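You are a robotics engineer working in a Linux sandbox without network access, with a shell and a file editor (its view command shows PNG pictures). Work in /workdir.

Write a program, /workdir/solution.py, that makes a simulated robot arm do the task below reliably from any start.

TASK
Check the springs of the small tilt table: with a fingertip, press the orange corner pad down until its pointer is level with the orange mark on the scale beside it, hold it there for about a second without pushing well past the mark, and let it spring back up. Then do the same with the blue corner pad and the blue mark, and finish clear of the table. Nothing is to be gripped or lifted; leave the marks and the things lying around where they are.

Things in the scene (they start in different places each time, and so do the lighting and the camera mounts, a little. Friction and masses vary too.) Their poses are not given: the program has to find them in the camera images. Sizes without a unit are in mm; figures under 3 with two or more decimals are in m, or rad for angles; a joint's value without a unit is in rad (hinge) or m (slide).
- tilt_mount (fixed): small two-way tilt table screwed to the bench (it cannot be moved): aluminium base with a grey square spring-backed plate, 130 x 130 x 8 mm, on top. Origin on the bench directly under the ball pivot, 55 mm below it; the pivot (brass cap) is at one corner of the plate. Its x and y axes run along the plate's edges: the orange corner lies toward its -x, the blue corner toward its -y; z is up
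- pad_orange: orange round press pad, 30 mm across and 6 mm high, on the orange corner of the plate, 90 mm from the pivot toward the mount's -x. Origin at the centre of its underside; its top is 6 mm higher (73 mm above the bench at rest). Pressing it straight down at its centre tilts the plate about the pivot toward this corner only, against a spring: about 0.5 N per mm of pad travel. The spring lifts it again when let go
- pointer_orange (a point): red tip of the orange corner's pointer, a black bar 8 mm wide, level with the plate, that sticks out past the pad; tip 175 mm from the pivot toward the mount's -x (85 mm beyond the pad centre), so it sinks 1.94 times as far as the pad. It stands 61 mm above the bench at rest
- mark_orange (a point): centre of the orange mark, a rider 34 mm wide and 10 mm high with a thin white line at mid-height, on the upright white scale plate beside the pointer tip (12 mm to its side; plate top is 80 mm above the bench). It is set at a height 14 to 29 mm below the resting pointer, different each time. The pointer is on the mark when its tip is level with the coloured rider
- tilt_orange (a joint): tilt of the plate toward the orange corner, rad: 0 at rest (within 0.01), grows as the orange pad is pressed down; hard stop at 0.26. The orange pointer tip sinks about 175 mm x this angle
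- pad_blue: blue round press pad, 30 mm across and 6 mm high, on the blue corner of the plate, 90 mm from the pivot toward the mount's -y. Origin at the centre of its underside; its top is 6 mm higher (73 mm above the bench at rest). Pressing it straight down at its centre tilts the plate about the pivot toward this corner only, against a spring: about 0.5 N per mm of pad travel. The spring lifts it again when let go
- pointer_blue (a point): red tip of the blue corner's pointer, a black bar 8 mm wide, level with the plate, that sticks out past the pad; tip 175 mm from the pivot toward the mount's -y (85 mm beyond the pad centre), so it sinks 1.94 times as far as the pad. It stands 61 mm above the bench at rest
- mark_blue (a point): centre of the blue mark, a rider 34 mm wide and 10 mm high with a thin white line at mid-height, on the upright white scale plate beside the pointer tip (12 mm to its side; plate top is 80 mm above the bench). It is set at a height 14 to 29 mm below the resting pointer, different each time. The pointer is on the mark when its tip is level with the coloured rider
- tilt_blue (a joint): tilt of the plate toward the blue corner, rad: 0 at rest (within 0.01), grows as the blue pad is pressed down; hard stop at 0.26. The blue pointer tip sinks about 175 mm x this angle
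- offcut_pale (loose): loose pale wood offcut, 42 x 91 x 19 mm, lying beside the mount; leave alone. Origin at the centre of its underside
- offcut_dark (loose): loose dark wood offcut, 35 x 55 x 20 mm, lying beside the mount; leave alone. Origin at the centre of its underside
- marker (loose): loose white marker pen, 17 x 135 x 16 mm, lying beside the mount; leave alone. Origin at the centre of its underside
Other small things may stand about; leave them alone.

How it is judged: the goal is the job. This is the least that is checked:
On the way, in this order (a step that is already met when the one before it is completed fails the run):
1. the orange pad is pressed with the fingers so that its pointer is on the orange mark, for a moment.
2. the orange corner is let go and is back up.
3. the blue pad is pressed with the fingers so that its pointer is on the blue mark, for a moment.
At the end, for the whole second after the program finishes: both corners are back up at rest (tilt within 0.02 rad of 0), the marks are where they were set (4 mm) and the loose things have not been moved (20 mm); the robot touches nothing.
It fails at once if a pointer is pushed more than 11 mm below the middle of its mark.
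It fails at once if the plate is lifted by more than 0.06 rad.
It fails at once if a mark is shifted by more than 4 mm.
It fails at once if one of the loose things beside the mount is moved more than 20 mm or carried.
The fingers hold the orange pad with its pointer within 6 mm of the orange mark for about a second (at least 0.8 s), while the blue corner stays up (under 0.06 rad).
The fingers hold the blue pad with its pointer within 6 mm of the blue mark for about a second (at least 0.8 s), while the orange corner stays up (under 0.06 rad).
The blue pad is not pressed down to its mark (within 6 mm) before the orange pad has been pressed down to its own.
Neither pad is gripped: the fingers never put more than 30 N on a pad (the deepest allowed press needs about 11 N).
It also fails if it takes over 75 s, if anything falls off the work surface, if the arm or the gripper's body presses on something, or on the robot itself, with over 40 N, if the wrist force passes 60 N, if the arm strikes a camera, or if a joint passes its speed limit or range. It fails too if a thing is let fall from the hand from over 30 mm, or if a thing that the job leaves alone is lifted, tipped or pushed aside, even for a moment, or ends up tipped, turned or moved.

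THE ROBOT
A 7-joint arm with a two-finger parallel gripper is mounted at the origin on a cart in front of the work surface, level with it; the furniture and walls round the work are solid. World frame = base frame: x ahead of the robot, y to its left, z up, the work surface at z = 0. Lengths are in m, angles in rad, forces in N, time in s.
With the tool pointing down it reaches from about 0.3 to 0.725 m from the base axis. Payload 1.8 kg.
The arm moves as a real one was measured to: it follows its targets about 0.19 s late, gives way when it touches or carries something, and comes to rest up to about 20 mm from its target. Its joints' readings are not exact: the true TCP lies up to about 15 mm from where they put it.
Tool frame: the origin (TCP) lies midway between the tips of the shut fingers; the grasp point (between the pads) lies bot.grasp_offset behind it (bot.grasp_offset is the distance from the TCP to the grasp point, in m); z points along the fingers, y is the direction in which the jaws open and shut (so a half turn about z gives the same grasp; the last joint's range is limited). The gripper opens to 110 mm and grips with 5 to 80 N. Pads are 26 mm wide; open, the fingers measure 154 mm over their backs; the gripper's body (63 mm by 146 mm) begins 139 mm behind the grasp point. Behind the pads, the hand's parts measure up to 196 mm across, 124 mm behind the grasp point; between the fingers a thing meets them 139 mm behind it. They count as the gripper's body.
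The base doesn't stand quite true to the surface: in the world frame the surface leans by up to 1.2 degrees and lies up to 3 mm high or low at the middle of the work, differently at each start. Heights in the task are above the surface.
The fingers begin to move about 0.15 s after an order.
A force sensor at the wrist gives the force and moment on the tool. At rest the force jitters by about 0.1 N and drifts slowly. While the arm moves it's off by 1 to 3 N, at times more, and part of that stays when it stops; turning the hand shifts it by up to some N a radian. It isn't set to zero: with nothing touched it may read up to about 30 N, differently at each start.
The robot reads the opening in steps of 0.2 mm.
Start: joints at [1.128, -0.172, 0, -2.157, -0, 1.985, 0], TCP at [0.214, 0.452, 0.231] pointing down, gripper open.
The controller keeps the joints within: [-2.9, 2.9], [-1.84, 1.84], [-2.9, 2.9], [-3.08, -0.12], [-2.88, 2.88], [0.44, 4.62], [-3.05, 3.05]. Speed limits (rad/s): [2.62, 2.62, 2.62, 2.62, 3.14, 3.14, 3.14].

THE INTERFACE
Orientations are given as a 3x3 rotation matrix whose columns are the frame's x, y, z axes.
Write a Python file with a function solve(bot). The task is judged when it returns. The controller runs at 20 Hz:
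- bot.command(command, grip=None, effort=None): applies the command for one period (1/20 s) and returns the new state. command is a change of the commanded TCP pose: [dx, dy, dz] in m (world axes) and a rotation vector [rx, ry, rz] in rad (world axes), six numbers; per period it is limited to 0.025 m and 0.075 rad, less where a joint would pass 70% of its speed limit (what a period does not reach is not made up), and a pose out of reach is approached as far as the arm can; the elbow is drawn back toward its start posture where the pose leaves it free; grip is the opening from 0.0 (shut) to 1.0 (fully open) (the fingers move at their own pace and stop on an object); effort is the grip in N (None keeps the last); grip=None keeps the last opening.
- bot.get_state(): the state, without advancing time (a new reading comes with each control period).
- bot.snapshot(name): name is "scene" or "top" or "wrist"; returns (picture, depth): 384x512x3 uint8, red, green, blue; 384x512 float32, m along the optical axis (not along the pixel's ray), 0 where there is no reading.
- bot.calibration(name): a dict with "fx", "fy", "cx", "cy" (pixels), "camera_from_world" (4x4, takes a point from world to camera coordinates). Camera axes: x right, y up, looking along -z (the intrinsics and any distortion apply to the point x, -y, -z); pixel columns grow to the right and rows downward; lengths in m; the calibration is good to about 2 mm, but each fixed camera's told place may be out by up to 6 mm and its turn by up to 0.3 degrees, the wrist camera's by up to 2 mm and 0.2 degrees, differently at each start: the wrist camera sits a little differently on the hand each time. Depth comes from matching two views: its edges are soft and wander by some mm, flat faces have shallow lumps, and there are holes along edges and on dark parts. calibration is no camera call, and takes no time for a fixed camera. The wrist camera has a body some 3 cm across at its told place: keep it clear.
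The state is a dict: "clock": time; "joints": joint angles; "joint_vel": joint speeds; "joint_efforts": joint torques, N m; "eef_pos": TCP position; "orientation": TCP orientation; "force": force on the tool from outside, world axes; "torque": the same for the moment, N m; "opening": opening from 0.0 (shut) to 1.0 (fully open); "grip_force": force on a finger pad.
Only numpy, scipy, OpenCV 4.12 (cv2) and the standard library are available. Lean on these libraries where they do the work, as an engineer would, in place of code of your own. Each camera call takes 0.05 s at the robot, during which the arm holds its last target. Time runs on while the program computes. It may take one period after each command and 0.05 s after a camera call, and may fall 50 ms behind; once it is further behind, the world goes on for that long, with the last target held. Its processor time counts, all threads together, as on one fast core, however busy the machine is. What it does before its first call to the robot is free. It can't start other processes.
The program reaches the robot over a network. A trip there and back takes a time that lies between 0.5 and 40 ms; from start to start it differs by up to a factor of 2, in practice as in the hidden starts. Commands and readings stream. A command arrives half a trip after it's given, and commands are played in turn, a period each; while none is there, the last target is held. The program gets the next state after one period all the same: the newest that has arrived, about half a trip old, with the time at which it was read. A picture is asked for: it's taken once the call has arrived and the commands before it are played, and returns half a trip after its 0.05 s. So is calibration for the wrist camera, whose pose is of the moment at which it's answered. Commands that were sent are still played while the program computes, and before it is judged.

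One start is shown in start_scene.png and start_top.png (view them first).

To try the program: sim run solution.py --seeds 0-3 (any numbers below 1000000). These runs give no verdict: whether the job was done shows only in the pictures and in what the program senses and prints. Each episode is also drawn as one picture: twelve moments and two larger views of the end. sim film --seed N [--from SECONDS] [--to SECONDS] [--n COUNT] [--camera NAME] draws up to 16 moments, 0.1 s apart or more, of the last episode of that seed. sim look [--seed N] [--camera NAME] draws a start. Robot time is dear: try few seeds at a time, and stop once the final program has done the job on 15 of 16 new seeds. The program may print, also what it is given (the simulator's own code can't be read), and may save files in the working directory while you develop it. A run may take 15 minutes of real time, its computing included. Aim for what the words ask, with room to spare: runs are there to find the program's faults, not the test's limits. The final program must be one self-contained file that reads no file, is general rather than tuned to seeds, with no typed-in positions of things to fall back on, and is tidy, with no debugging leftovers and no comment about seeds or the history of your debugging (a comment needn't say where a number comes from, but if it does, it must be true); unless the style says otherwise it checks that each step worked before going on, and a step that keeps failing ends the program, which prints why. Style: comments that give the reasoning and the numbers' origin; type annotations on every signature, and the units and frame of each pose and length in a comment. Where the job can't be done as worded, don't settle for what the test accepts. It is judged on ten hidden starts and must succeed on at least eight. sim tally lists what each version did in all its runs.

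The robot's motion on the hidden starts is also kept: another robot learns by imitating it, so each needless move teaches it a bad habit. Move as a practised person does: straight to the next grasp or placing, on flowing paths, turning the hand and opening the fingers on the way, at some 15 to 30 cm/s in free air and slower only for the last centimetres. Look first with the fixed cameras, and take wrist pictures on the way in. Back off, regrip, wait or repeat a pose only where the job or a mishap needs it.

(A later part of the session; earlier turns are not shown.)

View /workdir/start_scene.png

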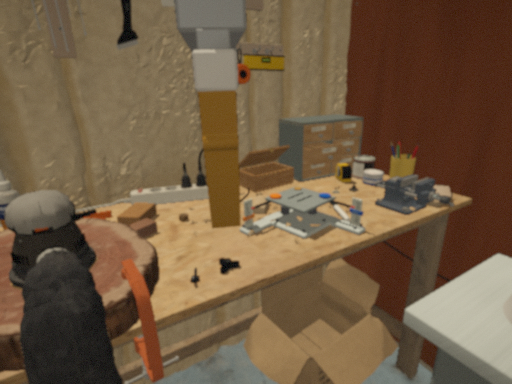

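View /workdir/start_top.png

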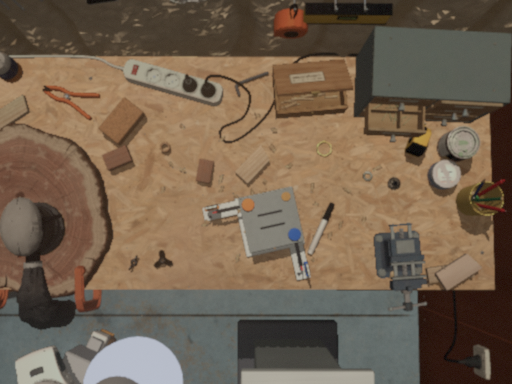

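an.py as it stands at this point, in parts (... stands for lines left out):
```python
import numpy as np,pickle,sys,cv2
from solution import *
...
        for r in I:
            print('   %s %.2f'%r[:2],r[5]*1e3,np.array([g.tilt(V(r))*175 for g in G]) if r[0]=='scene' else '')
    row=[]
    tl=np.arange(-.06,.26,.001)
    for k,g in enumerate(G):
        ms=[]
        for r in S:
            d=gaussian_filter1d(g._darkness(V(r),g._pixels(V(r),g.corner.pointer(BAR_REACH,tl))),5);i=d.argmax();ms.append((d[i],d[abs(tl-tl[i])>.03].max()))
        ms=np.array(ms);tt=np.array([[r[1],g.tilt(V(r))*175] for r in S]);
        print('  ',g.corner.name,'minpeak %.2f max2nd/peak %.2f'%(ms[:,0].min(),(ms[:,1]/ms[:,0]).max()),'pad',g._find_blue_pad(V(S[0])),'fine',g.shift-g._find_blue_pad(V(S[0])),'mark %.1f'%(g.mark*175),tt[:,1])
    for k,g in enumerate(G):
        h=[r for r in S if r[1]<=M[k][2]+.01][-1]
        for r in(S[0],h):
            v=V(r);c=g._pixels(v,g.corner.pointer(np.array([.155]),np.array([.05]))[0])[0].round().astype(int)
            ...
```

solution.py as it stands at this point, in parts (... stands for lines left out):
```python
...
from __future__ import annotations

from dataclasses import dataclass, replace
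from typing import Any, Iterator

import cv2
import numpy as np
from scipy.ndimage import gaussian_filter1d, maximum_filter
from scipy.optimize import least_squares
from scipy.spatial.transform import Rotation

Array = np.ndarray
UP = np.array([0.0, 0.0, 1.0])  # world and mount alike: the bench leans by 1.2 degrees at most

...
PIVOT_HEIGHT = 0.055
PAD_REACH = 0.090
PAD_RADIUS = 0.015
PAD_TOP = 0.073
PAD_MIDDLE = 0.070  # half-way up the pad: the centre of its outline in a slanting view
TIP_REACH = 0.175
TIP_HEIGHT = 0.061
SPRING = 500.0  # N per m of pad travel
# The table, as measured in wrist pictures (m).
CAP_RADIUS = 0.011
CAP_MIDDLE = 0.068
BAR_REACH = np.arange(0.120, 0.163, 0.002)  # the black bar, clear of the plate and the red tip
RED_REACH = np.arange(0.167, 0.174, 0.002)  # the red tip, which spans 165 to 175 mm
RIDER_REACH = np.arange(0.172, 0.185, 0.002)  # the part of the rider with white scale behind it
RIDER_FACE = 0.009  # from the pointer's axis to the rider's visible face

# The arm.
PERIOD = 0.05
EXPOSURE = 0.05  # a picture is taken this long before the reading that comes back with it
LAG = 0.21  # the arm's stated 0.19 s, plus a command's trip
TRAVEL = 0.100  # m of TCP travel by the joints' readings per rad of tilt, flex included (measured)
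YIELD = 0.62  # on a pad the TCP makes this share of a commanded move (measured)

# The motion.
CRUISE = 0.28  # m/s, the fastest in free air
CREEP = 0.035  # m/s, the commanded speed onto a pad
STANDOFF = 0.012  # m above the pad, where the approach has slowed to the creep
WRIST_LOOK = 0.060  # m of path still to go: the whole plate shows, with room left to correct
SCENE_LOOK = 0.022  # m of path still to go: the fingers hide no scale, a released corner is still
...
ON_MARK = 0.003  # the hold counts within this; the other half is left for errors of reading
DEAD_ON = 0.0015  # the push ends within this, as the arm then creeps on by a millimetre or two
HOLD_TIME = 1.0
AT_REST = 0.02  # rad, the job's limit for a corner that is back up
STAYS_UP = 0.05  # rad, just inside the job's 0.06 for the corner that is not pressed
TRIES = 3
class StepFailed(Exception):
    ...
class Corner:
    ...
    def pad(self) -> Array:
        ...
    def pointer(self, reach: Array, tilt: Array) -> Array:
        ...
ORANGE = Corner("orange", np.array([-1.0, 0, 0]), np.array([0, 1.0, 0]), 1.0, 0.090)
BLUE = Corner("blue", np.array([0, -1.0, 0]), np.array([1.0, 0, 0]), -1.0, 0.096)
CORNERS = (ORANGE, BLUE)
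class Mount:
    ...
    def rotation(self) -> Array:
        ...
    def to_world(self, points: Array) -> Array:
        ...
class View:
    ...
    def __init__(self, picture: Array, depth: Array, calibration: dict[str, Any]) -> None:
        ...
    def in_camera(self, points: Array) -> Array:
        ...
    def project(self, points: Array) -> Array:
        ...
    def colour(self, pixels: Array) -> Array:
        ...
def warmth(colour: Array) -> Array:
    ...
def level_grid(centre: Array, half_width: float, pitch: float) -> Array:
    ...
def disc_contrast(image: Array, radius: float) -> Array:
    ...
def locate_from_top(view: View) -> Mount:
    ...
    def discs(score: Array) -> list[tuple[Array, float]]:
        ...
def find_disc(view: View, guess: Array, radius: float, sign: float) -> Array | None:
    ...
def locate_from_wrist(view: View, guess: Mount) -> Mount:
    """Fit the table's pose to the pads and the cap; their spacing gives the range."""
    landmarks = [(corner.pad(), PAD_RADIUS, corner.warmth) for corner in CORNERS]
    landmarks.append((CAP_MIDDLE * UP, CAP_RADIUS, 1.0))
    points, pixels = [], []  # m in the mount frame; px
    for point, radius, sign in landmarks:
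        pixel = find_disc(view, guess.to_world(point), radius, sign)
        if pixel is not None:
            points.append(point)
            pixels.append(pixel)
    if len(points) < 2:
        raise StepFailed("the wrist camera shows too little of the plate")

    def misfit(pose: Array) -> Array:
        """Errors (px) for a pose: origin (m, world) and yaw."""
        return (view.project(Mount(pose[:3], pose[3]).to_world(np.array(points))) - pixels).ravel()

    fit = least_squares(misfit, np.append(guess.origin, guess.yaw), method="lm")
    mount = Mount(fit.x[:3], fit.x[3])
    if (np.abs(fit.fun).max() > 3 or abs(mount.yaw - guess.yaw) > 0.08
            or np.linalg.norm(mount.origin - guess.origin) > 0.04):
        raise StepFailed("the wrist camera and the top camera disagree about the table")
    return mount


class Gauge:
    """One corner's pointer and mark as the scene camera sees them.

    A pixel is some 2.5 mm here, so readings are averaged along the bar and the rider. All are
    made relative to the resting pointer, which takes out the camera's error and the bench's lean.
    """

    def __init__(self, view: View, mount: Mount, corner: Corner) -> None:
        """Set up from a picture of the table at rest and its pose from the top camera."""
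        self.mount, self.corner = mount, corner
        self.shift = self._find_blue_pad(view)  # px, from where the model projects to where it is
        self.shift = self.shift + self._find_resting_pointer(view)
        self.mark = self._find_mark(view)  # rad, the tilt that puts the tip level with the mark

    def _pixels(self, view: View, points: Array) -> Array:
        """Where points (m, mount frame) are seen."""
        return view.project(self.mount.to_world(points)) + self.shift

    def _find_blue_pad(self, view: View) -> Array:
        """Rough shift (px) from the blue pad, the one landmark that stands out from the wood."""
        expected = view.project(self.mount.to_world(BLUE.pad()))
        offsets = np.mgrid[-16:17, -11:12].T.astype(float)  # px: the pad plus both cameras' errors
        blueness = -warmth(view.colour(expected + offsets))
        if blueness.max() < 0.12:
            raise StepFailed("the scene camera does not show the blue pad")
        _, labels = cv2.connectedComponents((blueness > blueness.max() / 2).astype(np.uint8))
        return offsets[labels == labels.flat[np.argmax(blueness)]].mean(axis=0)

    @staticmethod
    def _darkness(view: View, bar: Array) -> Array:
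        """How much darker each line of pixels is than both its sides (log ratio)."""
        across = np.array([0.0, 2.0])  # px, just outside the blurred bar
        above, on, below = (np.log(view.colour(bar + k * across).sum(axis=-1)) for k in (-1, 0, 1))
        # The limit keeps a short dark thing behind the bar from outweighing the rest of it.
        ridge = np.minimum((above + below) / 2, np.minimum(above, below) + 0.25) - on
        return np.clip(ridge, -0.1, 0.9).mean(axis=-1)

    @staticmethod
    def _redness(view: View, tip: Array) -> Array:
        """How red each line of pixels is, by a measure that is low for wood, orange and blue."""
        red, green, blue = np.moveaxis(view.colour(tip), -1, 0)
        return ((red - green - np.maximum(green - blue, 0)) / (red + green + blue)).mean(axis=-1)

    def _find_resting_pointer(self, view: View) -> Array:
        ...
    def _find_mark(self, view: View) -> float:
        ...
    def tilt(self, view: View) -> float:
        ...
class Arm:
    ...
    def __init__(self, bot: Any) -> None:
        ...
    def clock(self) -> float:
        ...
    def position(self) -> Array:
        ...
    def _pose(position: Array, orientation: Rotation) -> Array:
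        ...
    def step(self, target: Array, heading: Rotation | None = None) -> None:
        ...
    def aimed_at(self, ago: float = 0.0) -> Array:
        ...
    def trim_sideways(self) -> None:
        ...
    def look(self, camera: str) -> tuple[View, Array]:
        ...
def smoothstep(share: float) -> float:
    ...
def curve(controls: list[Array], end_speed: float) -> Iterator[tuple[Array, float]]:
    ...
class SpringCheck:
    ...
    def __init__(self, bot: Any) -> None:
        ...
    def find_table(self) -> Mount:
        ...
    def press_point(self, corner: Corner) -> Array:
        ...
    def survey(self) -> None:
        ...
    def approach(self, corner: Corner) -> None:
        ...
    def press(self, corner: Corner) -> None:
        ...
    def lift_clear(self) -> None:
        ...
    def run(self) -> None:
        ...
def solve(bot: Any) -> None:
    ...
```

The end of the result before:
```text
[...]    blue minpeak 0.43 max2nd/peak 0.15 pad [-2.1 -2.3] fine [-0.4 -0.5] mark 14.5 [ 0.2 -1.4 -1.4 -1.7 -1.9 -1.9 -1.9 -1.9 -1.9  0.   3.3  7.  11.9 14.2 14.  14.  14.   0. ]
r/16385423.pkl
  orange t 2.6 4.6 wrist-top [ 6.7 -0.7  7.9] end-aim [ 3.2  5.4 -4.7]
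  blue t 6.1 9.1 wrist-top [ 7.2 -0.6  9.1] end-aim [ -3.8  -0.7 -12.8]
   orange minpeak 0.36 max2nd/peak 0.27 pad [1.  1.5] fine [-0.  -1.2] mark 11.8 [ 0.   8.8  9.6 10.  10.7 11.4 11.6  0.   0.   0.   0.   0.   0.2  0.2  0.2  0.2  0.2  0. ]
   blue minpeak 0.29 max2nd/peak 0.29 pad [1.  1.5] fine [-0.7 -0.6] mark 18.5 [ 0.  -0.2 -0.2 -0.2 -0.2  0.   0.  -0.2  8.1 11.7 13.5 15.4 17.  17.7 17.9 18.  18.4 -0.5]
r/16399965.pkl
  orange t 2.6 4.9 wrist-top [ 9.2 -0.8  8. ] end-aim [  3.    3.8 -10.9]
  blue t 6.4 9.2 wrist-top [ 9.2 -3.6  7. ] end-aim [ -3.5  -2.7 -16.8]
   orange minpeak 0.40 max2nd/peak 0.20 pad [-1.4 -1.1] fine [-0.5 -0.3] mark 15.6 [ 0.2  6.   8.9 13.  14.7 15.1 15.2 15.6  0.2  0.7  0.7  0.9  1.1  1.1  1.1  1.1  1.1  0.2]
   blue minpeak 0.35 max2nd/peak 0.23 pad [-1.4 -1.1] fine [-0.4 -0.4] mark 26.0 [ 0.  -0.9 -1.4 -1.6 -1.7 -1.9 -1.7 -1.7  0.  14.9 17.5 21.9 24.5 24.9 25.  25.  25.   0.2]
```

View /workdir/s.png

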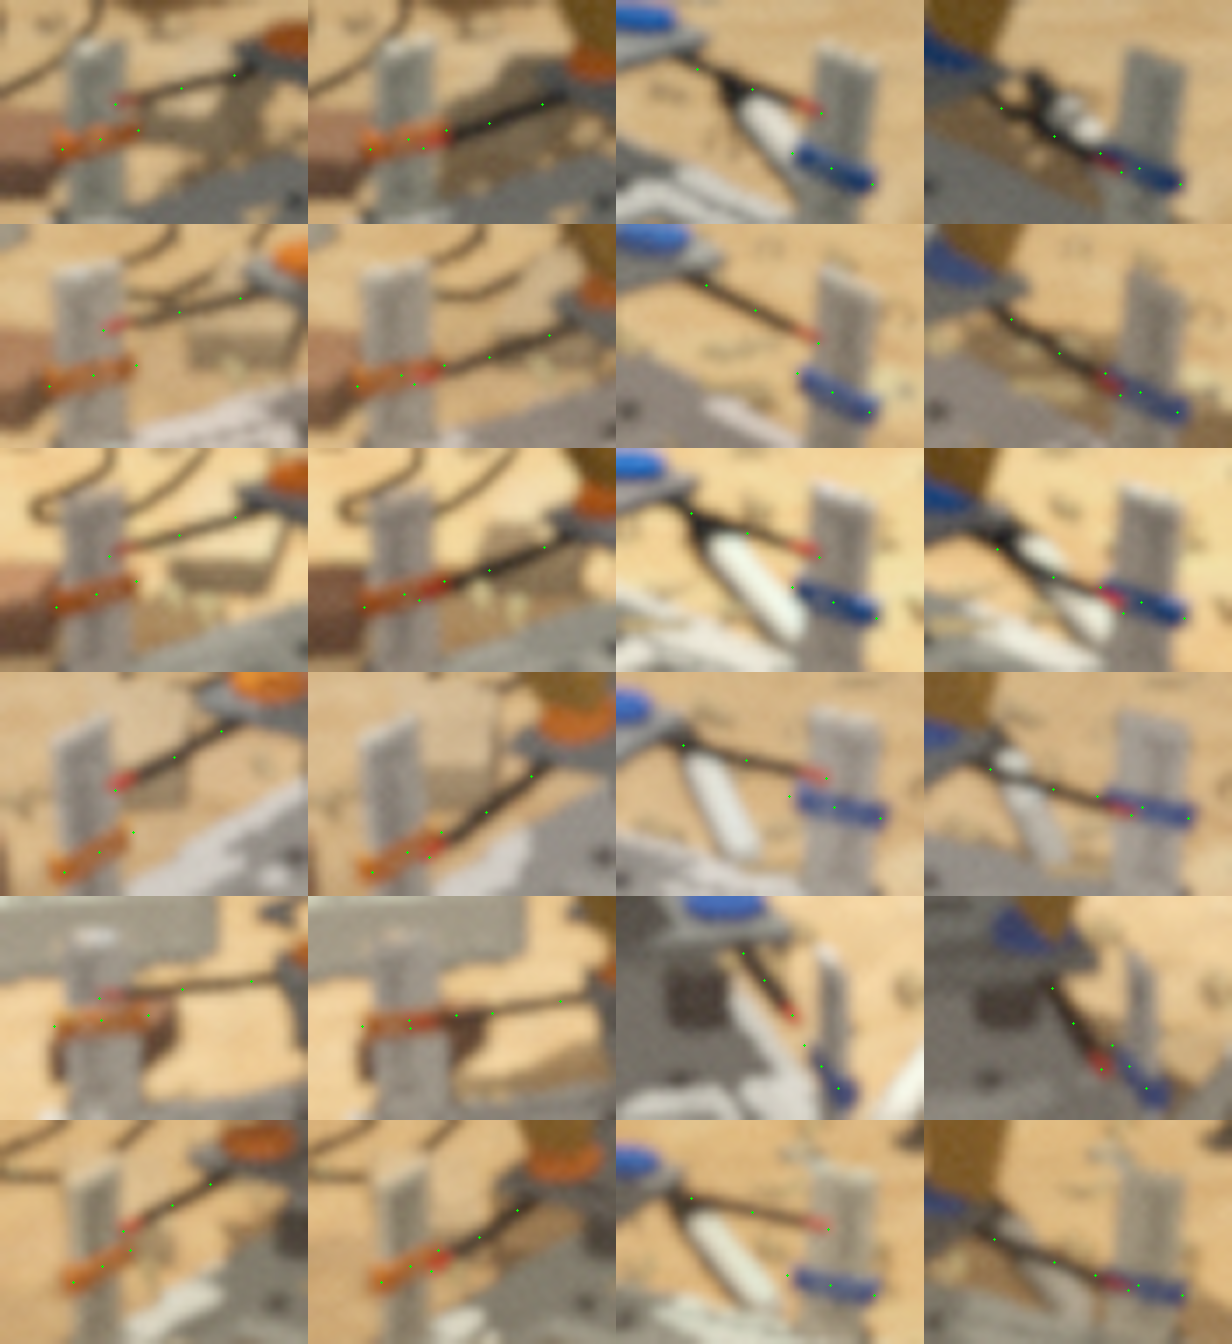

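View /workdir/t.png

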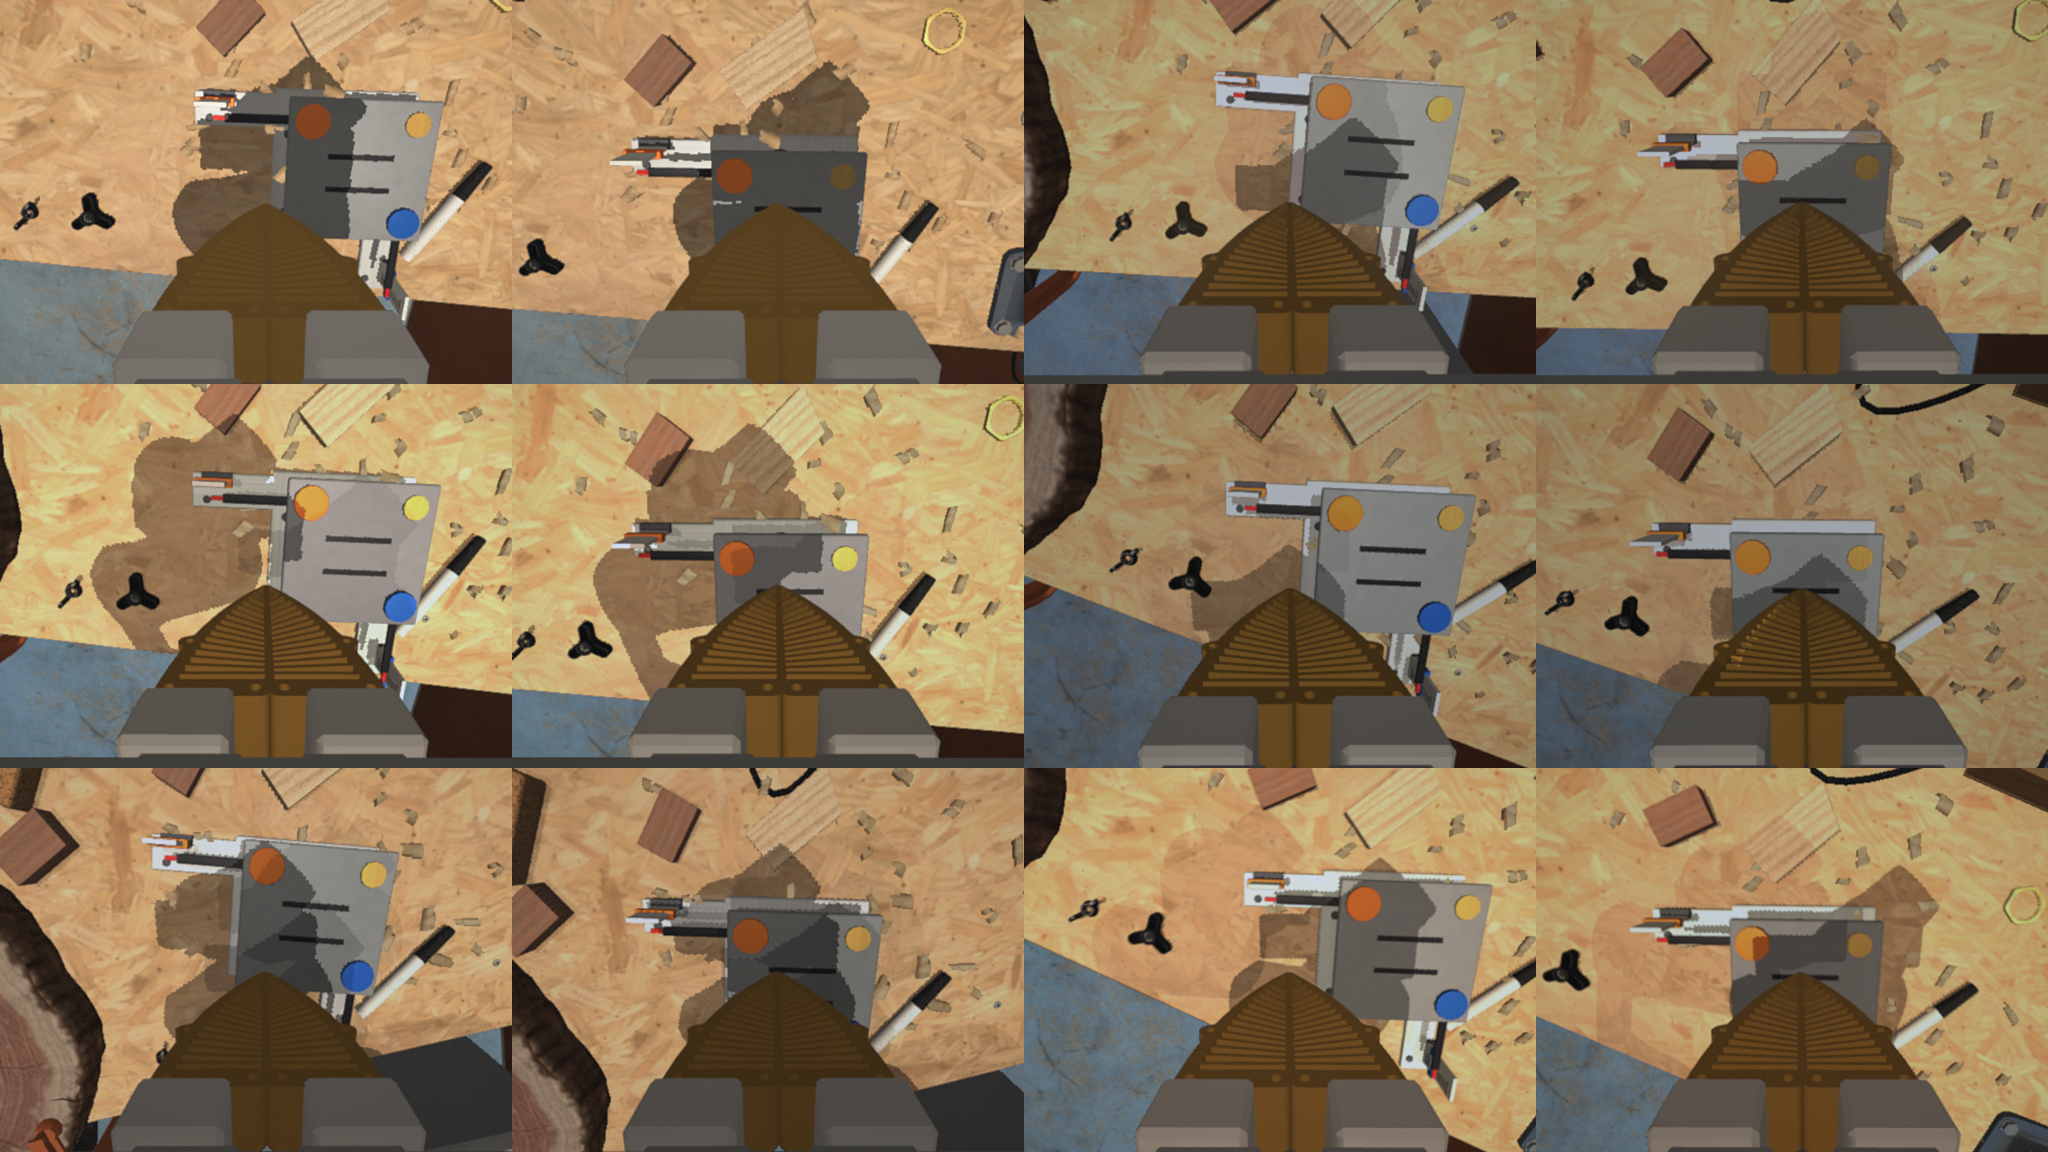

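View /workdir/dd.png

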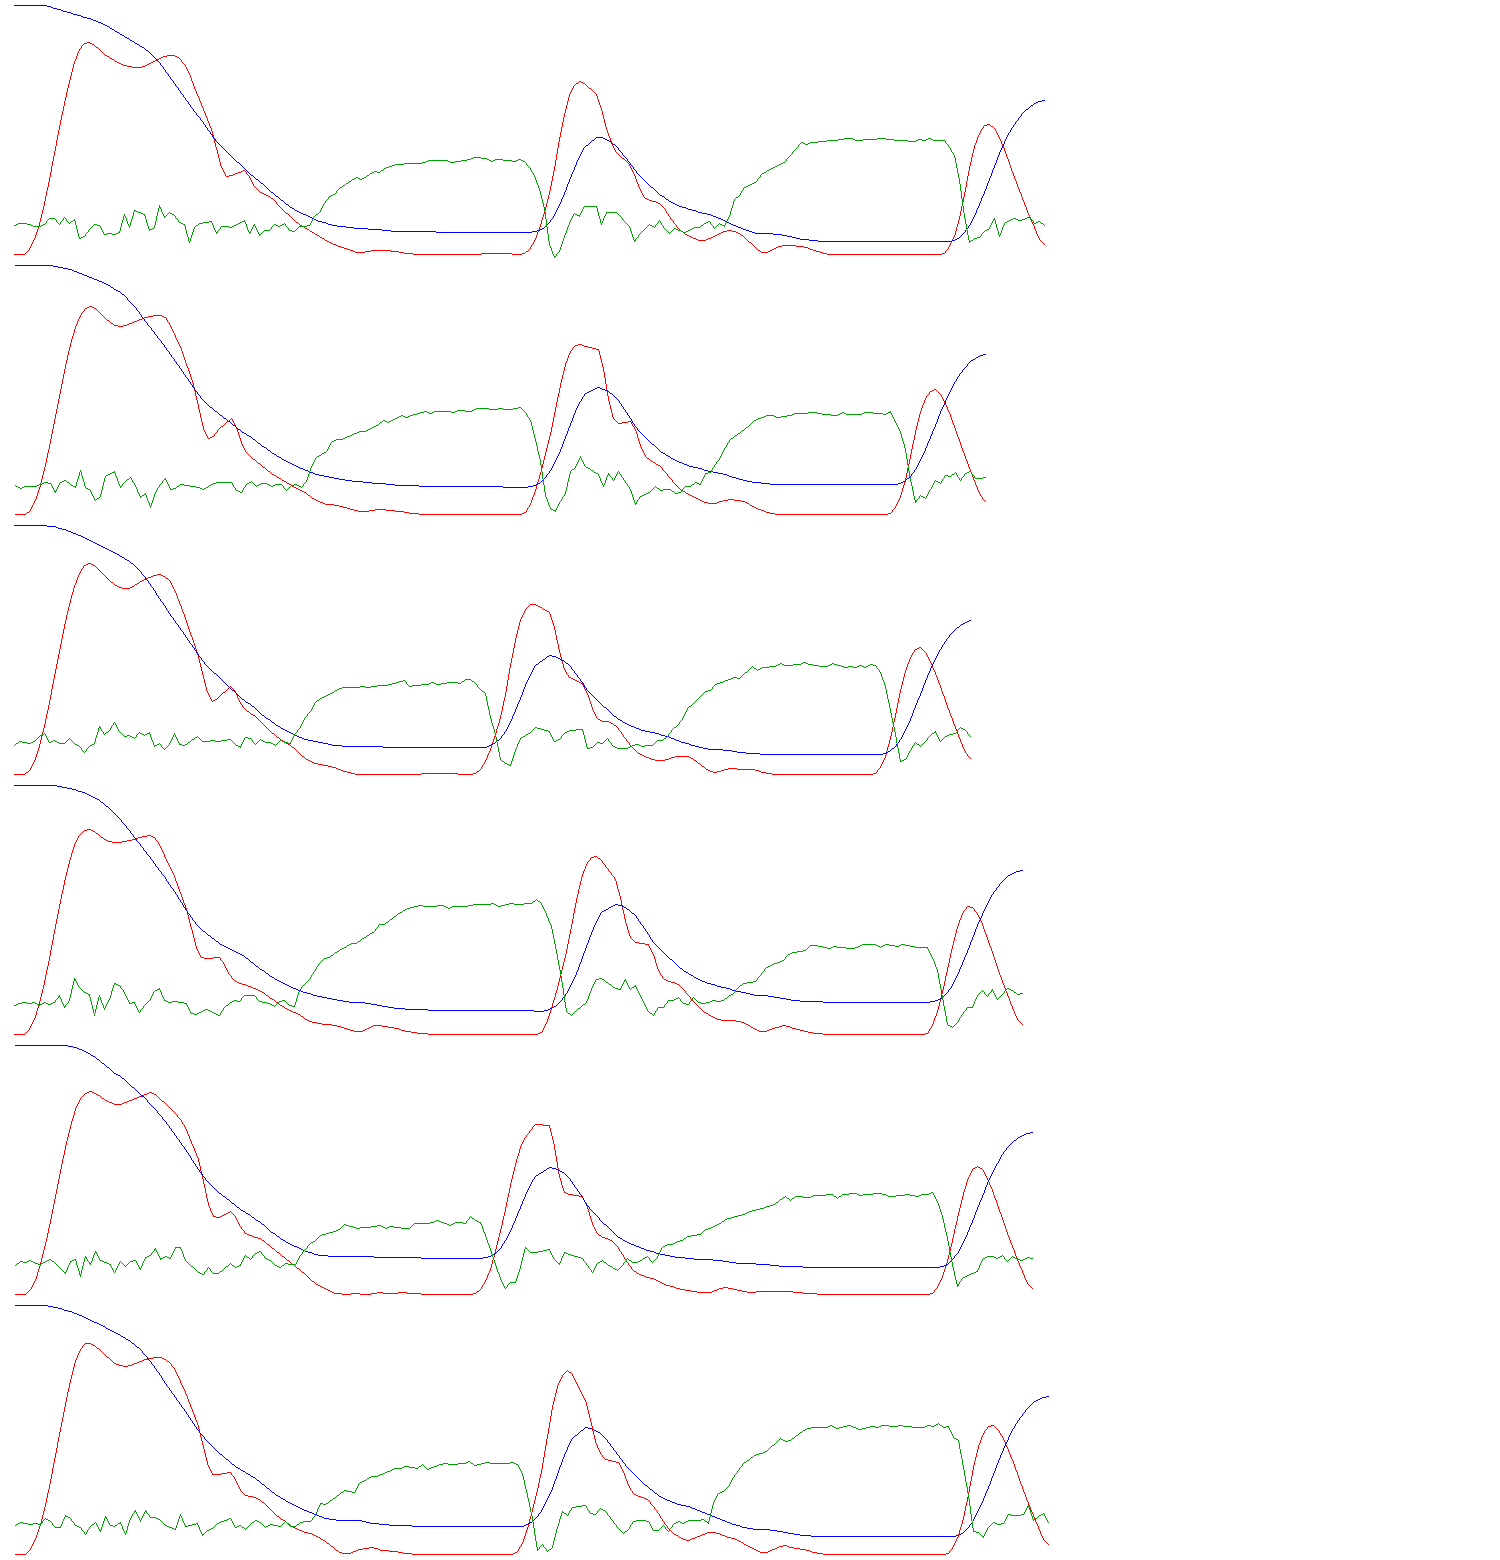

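```bash
cd /workdir; for s in $(seq 9 44); do sim look --seed $s --camera scene | sed "s/picture:/$s/"; done > looks.txt; python3 - <<'E'
import cv2,numpy as np
T=[]
for l in open('looks.txt'):
    s,f=l.split();a=cv2.resize(cv2.imread(f)[160:260,190:390],None,fx=1.6,fy=1.6,interpolation=cv2.INTER_CUBIC);cv2.putText(a,s,(5,20),0,.7,(255,255,255),2);T.append(a)
cv2.imwrite('t.png',np.vstack([np.hstack(T[i:i+6]) for i in range(0,36,6)]))
import pickle,glob
from solution import *
for f in sorted(glob.glob('r/*')):
    L,I,M=pickle.load(open(f,'rb'));print(M[0][3],np.degrees(M[0][4]))
E
```

View /workdir/t.png

```text
[0.56446074 0.03955868 0.00165187] -87.09748810540106
[0.56737668 0.11535416 0.00909102] -91.5093402948668
[0.56174442 0.09701846 0.00263682] -86.04798519634913
[0.58665002 0.15689555 0.01143666] -70.45521758316566
[0.57442573 0.16566875 0.00786417] -109.81100414098562
[0.59554212 0.0979582  0.00802269] -66.25002395566334
```

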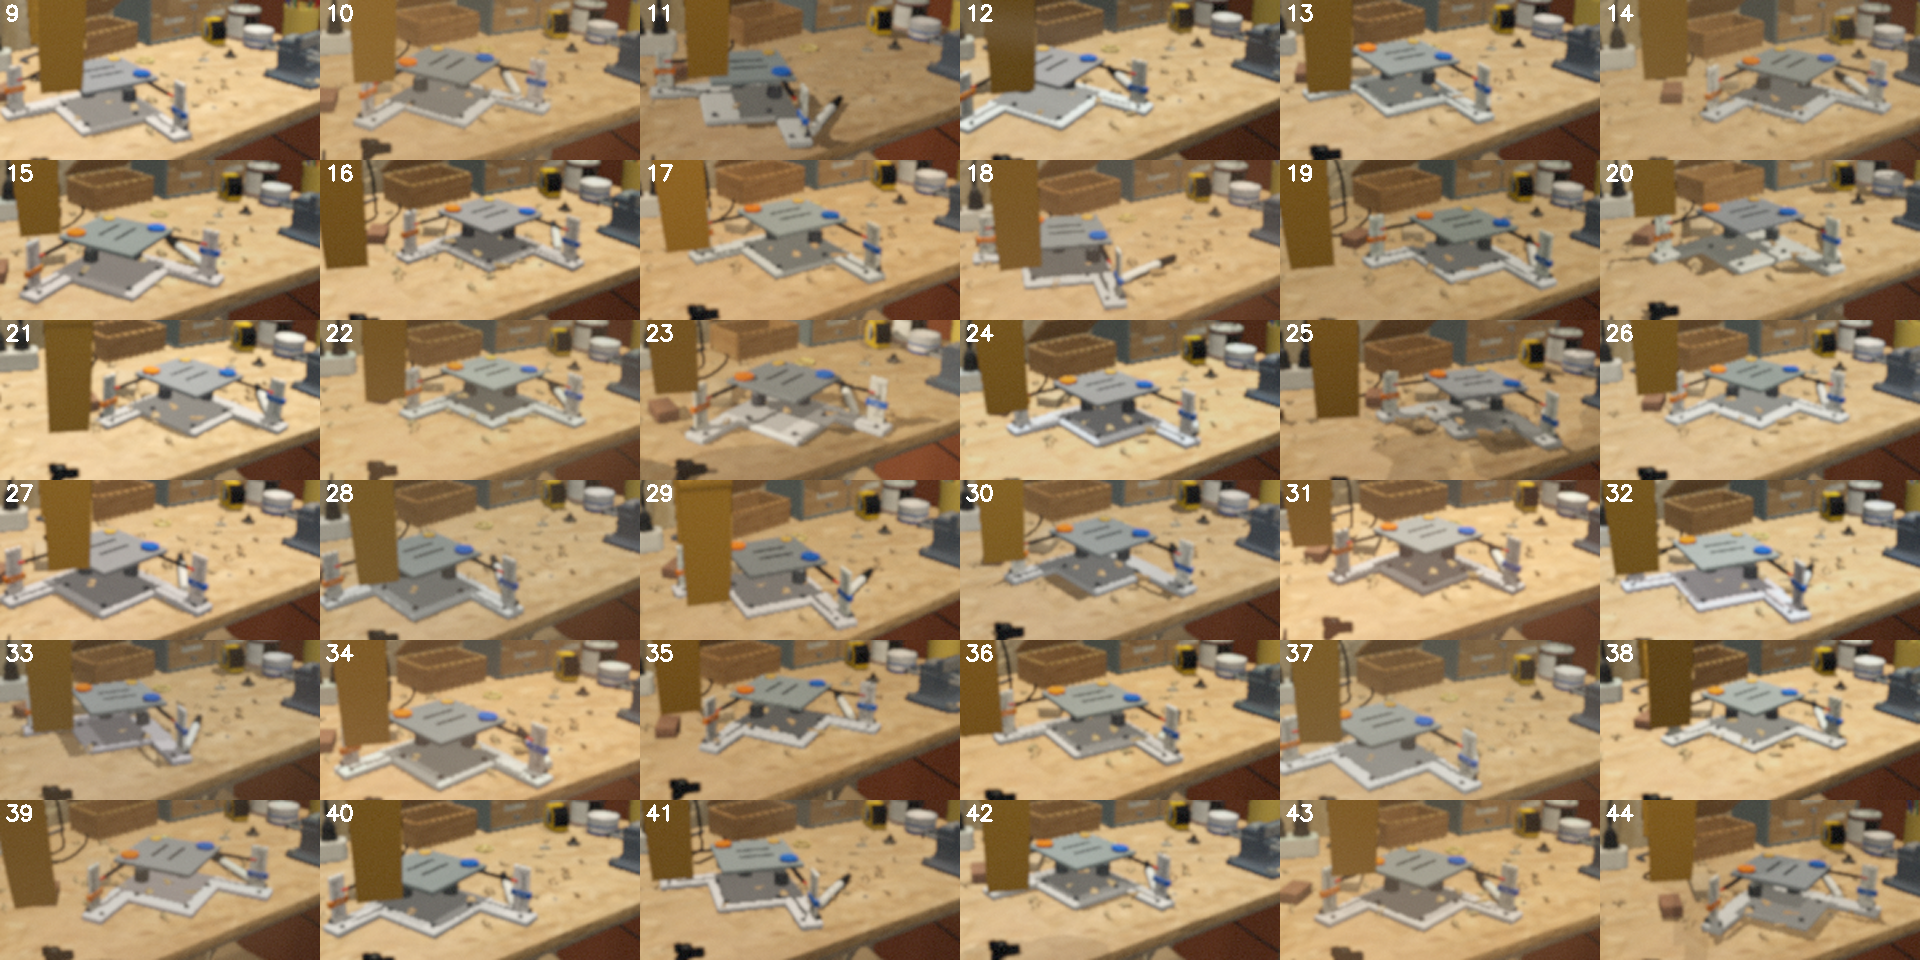

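```bash
cd /workdir; cp solution.py old.py; python3 - <<'E'
s=open('solution.py').read()
a=s.index("    @staticmethod\n    def _darkness");b=s.index("# ----",a)
s=s[:a]+'''    def _pointer_score(self, view: View, tilts: Array, shifts: Array) -> Array:
        """How well a black bar with a red tip fits, for each tilt (rad) or each shift (px)."""
        bar, tip = (self._pixels(view, self.corner.pointer(reach, tilts)) + shifts[:, None]
                    for reach in (BAR_REACH, RED_REACH))
        heading = bar[:, -1:] - bar[:, :1]
        across = 1.8 * heading[..., ::-1] * [-1, 1] / np.linalg.norm(heading, axis=-1, keepdims=True)
        # The bar is darker than both its sides (1.8 px out, past the blur) in light or in shadow.
        # The limits keep an edge, or a short dark thing behind it, from passing for the bar.
        left, on, right = (np.log(view.colour(bar + k * across).sum(axis=-1)) for k in (-1, 0, 1))
        ridge = np.minimum((left + right) / 2, np.minimum(left, right) + 0.25) - on
        # This measure of red is low for wood, orange and blue. It has half the bar's contrast, but
        # it alone tells the height well when the pointer points at the camera.
        red, green, blue = np.moveaxis(view.colour(tip), -1, 0)
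        redness = (red - green - np.maximum(green - blue, 0)) / (red + green + blue)
        return np.clip(ridge, -0.1, 0.9).mean(axis=-1) + 2 * redness.mean(axis=-1)

    def _find_resting_pointer(self, view: View) -> Array:
        """Fine shift (px) that lays the model's pointer on the resting one."""
        shifts = np.mgrid[-3.5:3.6:0.125, -3.5:3.6:0.125].T  # px: 9 mm, for lean and range errors
        score = self._pointer_score(view, np.zeros(1), shifts.reshape(-1, 2))
        score = gaussian_filter(score.reshape(shifts.shape[:2]), 2.5)
        if score.max() < POINTER_SEEN:
            raise StepFailed(f"the scene camera does not show the {self.corner.name} pointer")
        return shifts.reshape(-1, 2)[np.argmax(score)]

    def _find_mark(self, view: View) -> float:
        """Tilt (rad) that puts the tip level with the middle of the rider's patch of colour."""
        drops = np.linspace(0.008, 0.035, 28)  # m below the resting tip; marks lie 14 to 29 mm
        track = self._pixels(view, TIP_REACH * self.corner.out + RIDER_SIDE * self.corner.side
                             + (TIP_HEIGHT - drops)[:, None] * UP)
        likeness = self.corner.warmth * warmth(view.colour(track))
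        best = 4 + int(np.argmax(likeness[4:-4]))
        offsets = np.mgrid[-10:10.1:0.25, -7:7.1:0.25].T  # px: a little more than the rider
        patch = self.corner.warmth * warmth(view.colour(track[best] + offsets))
        # The rider must stand out both from the white scale and, if orange, from the wood.
        ground = max(np.percentile(patch, 65), 0.0)
        if likeness[best] - ground < 0.06:
            raise StepFailed(f"the scene camera does not show the {self.corner.name} mark")
        _, labels = cv2.connectedComponents((patch > (likeness[best] + ground) / 2).astype(np.uint8))
        rider = labels == labels[labels.shape[0] // 2, labels.shape[1] // 2]
        drop = np.interp(track[best, 1] + offsets[rider][:, 1].mean(), track[:, 1], drops)
        if not 0.011 < drop < 0.032:
            raise StepFailed(f"the {self.corner.name} mark reads outside its range")
        return float(np.arcsin(drop / TIP_REACH))

    def tilt(self, view: View) -> float:
        """The corner's tilt (rad) in a picture."""
        tilts = np.arange(-0.06, 0.26, 0.001)  # from lifted to the hard stop
        score = gaussian_filter(self._pointer_score(view, tilts, np.zeros((1, 2))), 5)
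        if score.max() < POINTER_SEEN:
            raise StepFailed(f"the {self.corner.name} pointer is lost from view")
        return float(tilts[np.argmax(score)])


'''+s[b:]
s=s.replace("import gaussian_filter1d,","import gaussian_filter,")
a=s.index("RIDER_REACH =");b=s.index("\n# The arm.")
s=s[:a]+"""RIDER_SIDE = 0.010  # from the pointer's axis to the middle of the rider's part not behind the scale
POINTER_SEEN = 0.2  # least score (no unit) that counts as a pointer
"""+s[b:]
open('solution.py','w').write(s)
s=open('an.py').read()
s=s.replace("gaussian_filter1d(g._darkness(V(r),g._pixels(V(r),g.corner.pointer(BAR_REACH,tl))),5)","gaussian_filter(g._pointer_score(V(r),tl,np.zeros((1,2))),5)").replace(".009*g",".010*g")
open('an.py','w').write(s)
E
python3 an.py q r/*.pkl | grep minpeak -A1| grep -v -- '^--\|^r/'
```

View /workdir/s.png

```text
   orange minpeak 0.58 max2nd/peak 0.23 pad [-2.9  2. ] fine [-0.2 -0.8] mark 17.6 [ 0.   9.8 12.1 14.2 15.6 16.1 16.1 16.5 16.3 -0.3  0.  -0.2 -0.2 -0.2  0.  -0.2  0.   0.  -0.3]
   blue minpeak 0.57 max2nd/peak 0.32 pad [-2.9  2. ] fine [0.2 0.9] mark 23.4 [ 0.  -1.4 -1.7 -1.7 -1.9 -1.7 -1.7 -1.9 -1.7  0.   8.2 13.8 17.9 21.4 22.1 22.2 22.2 22.1  0. ]
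   orange minpeak 0.52 max2nd/peak 0.20 pad [-1.  -2.6] fine [0.4 0.5] mark 22.4 [ 0.  13.5 15.6 18.  19.4 19.8 20.  20.3 -0.2  0.2  0.   0.  -0.2 -0.2 -0.2 -0.2]
   blue minpeak 0.56 max2nd/peak 0.18 pad [-1.  -2.6] fine [ 0.  -0.9] mark 22.6 [ 0.  -0.9 -0.9 -1.  -1.4 -1.2 -1.2 -1.   0.2 10.9 17.3 18.6 18.7 18.7 18.7  0.9]
   orange minpeak 0.58 max2nd/peak 0.17 pad [-2.2  0. ] fine [-0.1 -0.9] mark 18.7 [-0.2 12.1 14.9 15.1 15.4 15.6 15.8 -0.2  0.2  0.   0.   0.  -0.2 -0.2 -0.2 -0.2]
   blue minpeak 0.63 max2nd/peak 0.43 pad [-2.2  0. ] fine [0. 0.] mark 20.4 [ 0.  -1.4 -1.7 -1.6 -1.6 -1.6 -1.6  0.  10.  13.  15.6 17.7 17.5 17.5 17.3  0. ]
   orange minpeak 0.79 max2nd/peak 0.09 pad [-2.1 -2.3] fine [-0.1 -0.5] mark 28.3 [ 0.  13.  15.6 20.  23.3 24.2 24.5 24.7 24.9  0.   0.2  0.2  0.2  0.2  0.2  0.2  0.2  0. ]
   blue minpeak 0.66 max2nd/peak 0.09 pad [-2.1 -2.3] fine [-0.5 -0.5] mark 15.4 [ 0.2 -1.4 -1.7 -1.9 -2.1 -2.1 -2.1 -2.1 -2.3  0.2  4.   7.5 11.7 13.3 13.3 13.3 13.3  0.2]
Traceback (most recent call last):
  File "/workdir/an.py", line 8, in <module>
    m=locate_from_top(V(I[0]));S=[r for r in I if r[0]=='scene'];G=[Gauge(V(S[0]),m,c) for c in CORNERS]
                                                                    ~~~~~^^^^^^^^^^^^^
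  File "/workdir/solution.py", line 262, in __init__
    self.mark = self._find_mark(view)  # rad, the tilt that puts the tip level with the mark
                ~~~~~~~~~~~~~~~^^^^^^
  File "/workdir/solution.py", line 315, in _find_mark
    raise StepFailed(f"the scene camera does not show the {self.corner.name} mark")
solution.StepFailed: the scene camera does not show the blue mark
```

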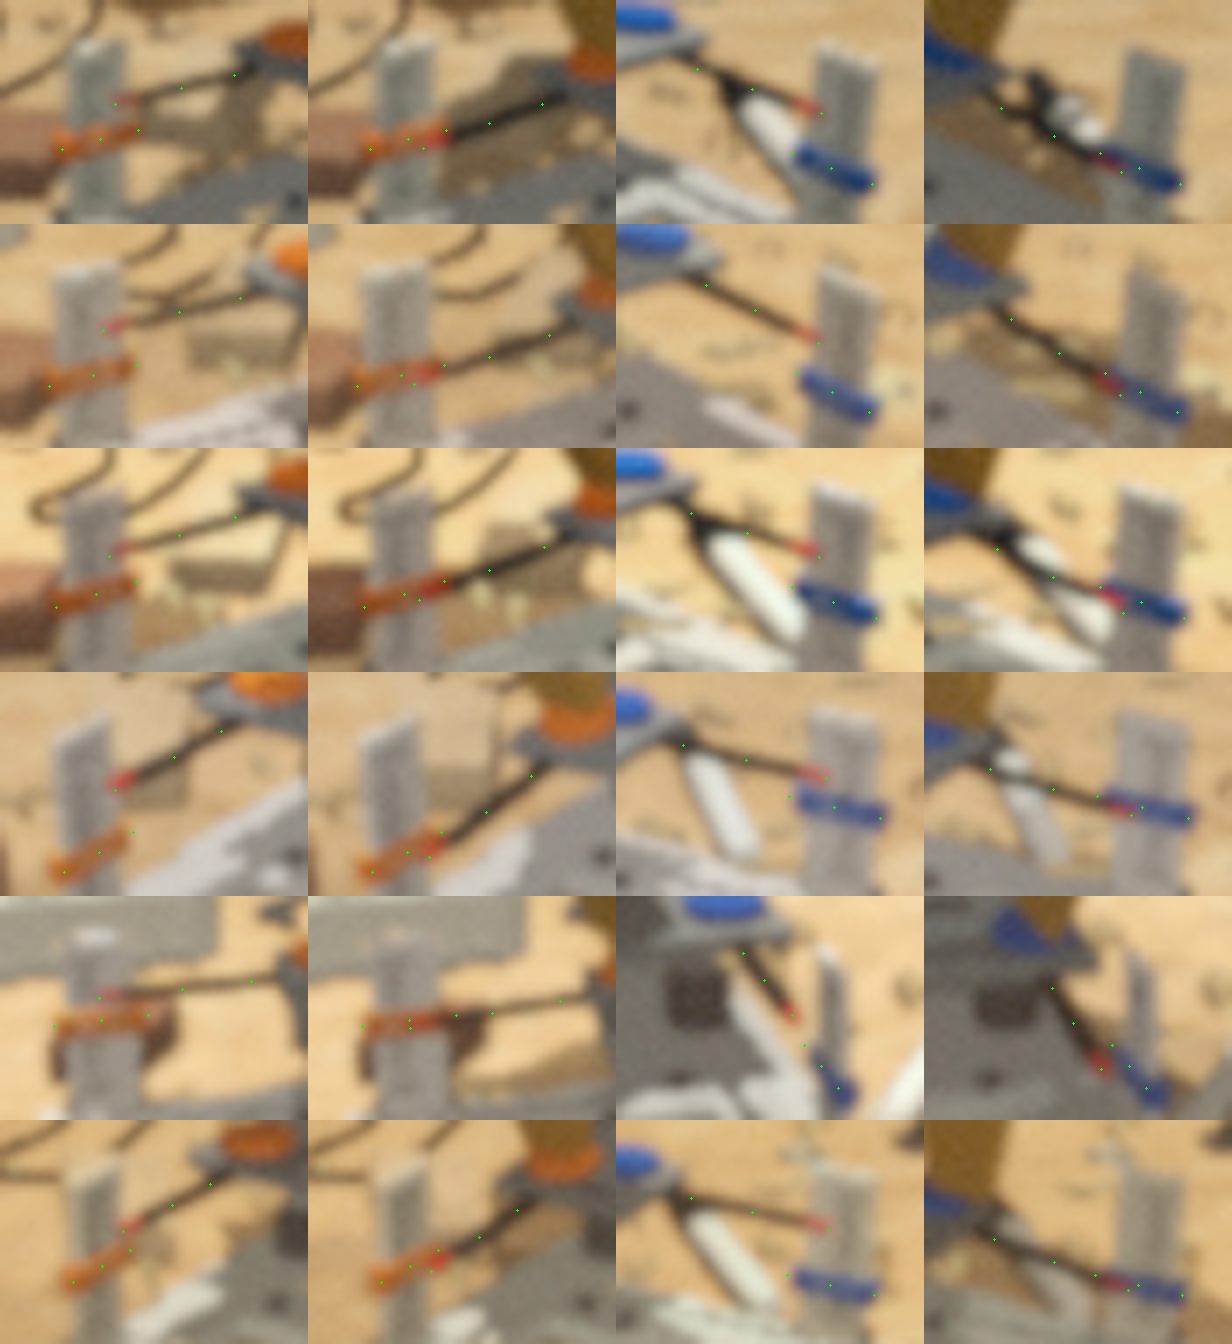

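```bash
cd /workdir; mkdir -p g; cat old.py > truth.py; cat >> truth.py <<'E'

def solve(bot):
    import pickle,time
    j=SpringCheck(bot);a=j.arm;m=j.mount
    d=m.rotation()@np.array([1,1,0])/2**.5;e=np.radians(52)
    z=np.cos(e)*d-np.sin(e)*UP;x=np.sin(e)*d+np.cos(e)*UP
    R=Rotation.from_matrix(np.c_[x,np.cross(z,x),z])
    goal=m.to_world(np.array([-.17,-.17,.115]));s=a.aimed_at();h=a.heading;rv=(R*h.inv()).as_rotvec()
    for i in range(60):
        k=smoothstep((i+1)/46);a.step(s+(goal-s)*k+UP*.05*np.sin(np.pi*k),Rotation.from_rotvec(rv*k)*h)
    w=bot.snapshot('wrist')+(bot.calibration('wrist'),)
    for i in range(22):a.step(goal+np.array([.06,-.10,.06])*smoothstep((i+1)/16))
    sc=bot.snapshot('scene')+(bot.calibration('scene'),)
    k='g/%d.pkl'%(time.time()*1000%1e8);print(k);pickle.dump((m.origin,m.yaw,w,sc),open(k,'wb'))
E
for s in 4 6-7 11 18 41 44; do sim run truth.py --seeds $s | grep -v drawn | tr '\n' ' '; echo; done
cat > tr.py <<'E'
import numpy as np,pickle,glob,cv2
from solution import *
T=[]
for f in sorted(glob.glob('g/*')):
    o,y,w,sc=pickle.load(open(f,'rb'));T.append(w[0])
T+=[T[0]*0]*(8-len(T))
cv2.imwrite('t.png',np.vstack([np.hstack(T[:4]),np.hstack(T[4:])])[...,::-1])
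E
python3 tr.py
```

View /workdir/t.png

```text
seed 4: ran (5.72 s)   peaks (forces smoothed over 0.04 s; joint_speed as a share of its limit): {'wrist_N': 1.84, 'joint_speed': 0.48}   printed:     g/16654392.pkl 1 run 
seed 6: ran (5.67 s)   peaks (forces smoothed over 0.04 s; joint_speed as a share of its limit): {'wrist_N': 1.75, 'joint_speed': 0.42}   printed:     g/16669492.pkl seed 7: ran (5.71 s)   peaks (forces smoothed over 0.04 s; joint_speed as a share of its limit): {'wrist_N': 1.9, 'joint_speed': 0.51}   printed:     g/16670319.pkl 2 run 
seed 11: ran (5.71 s)   peaks (forces smoothed over 0.04 s; joint_speed as a share of its limit): {'wrist_N': 1.87, 'joint_speed': 0.52}   printed:     g/16689002.pkl 1 run 
seed 18: ran (5.7 s)   peaks (forces smoothed over 0.04 s; joint_speed as a share of its limit): {'wrist_N': 1.9, 'joint_speed': 0.5}   printed:     g/16701913.pkl 1 run 
seed 41: ran (5.76 s)   peaks (forces smoothed over 0.04 s; joint_speed as a share of its limit): {'wrist_N': 1.89, 'joint_speed': 0.51}   printed:     g/16712935.pkl 1 run 
seed 44: ran (5.71 s)   peaks (forces smoothed over 0.04 s; joint_speed as a share of its limit): {'wrist_N': 4.56, 'joint_speed': 0.69}   printed:     g/16726325.pkl 1 run
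```

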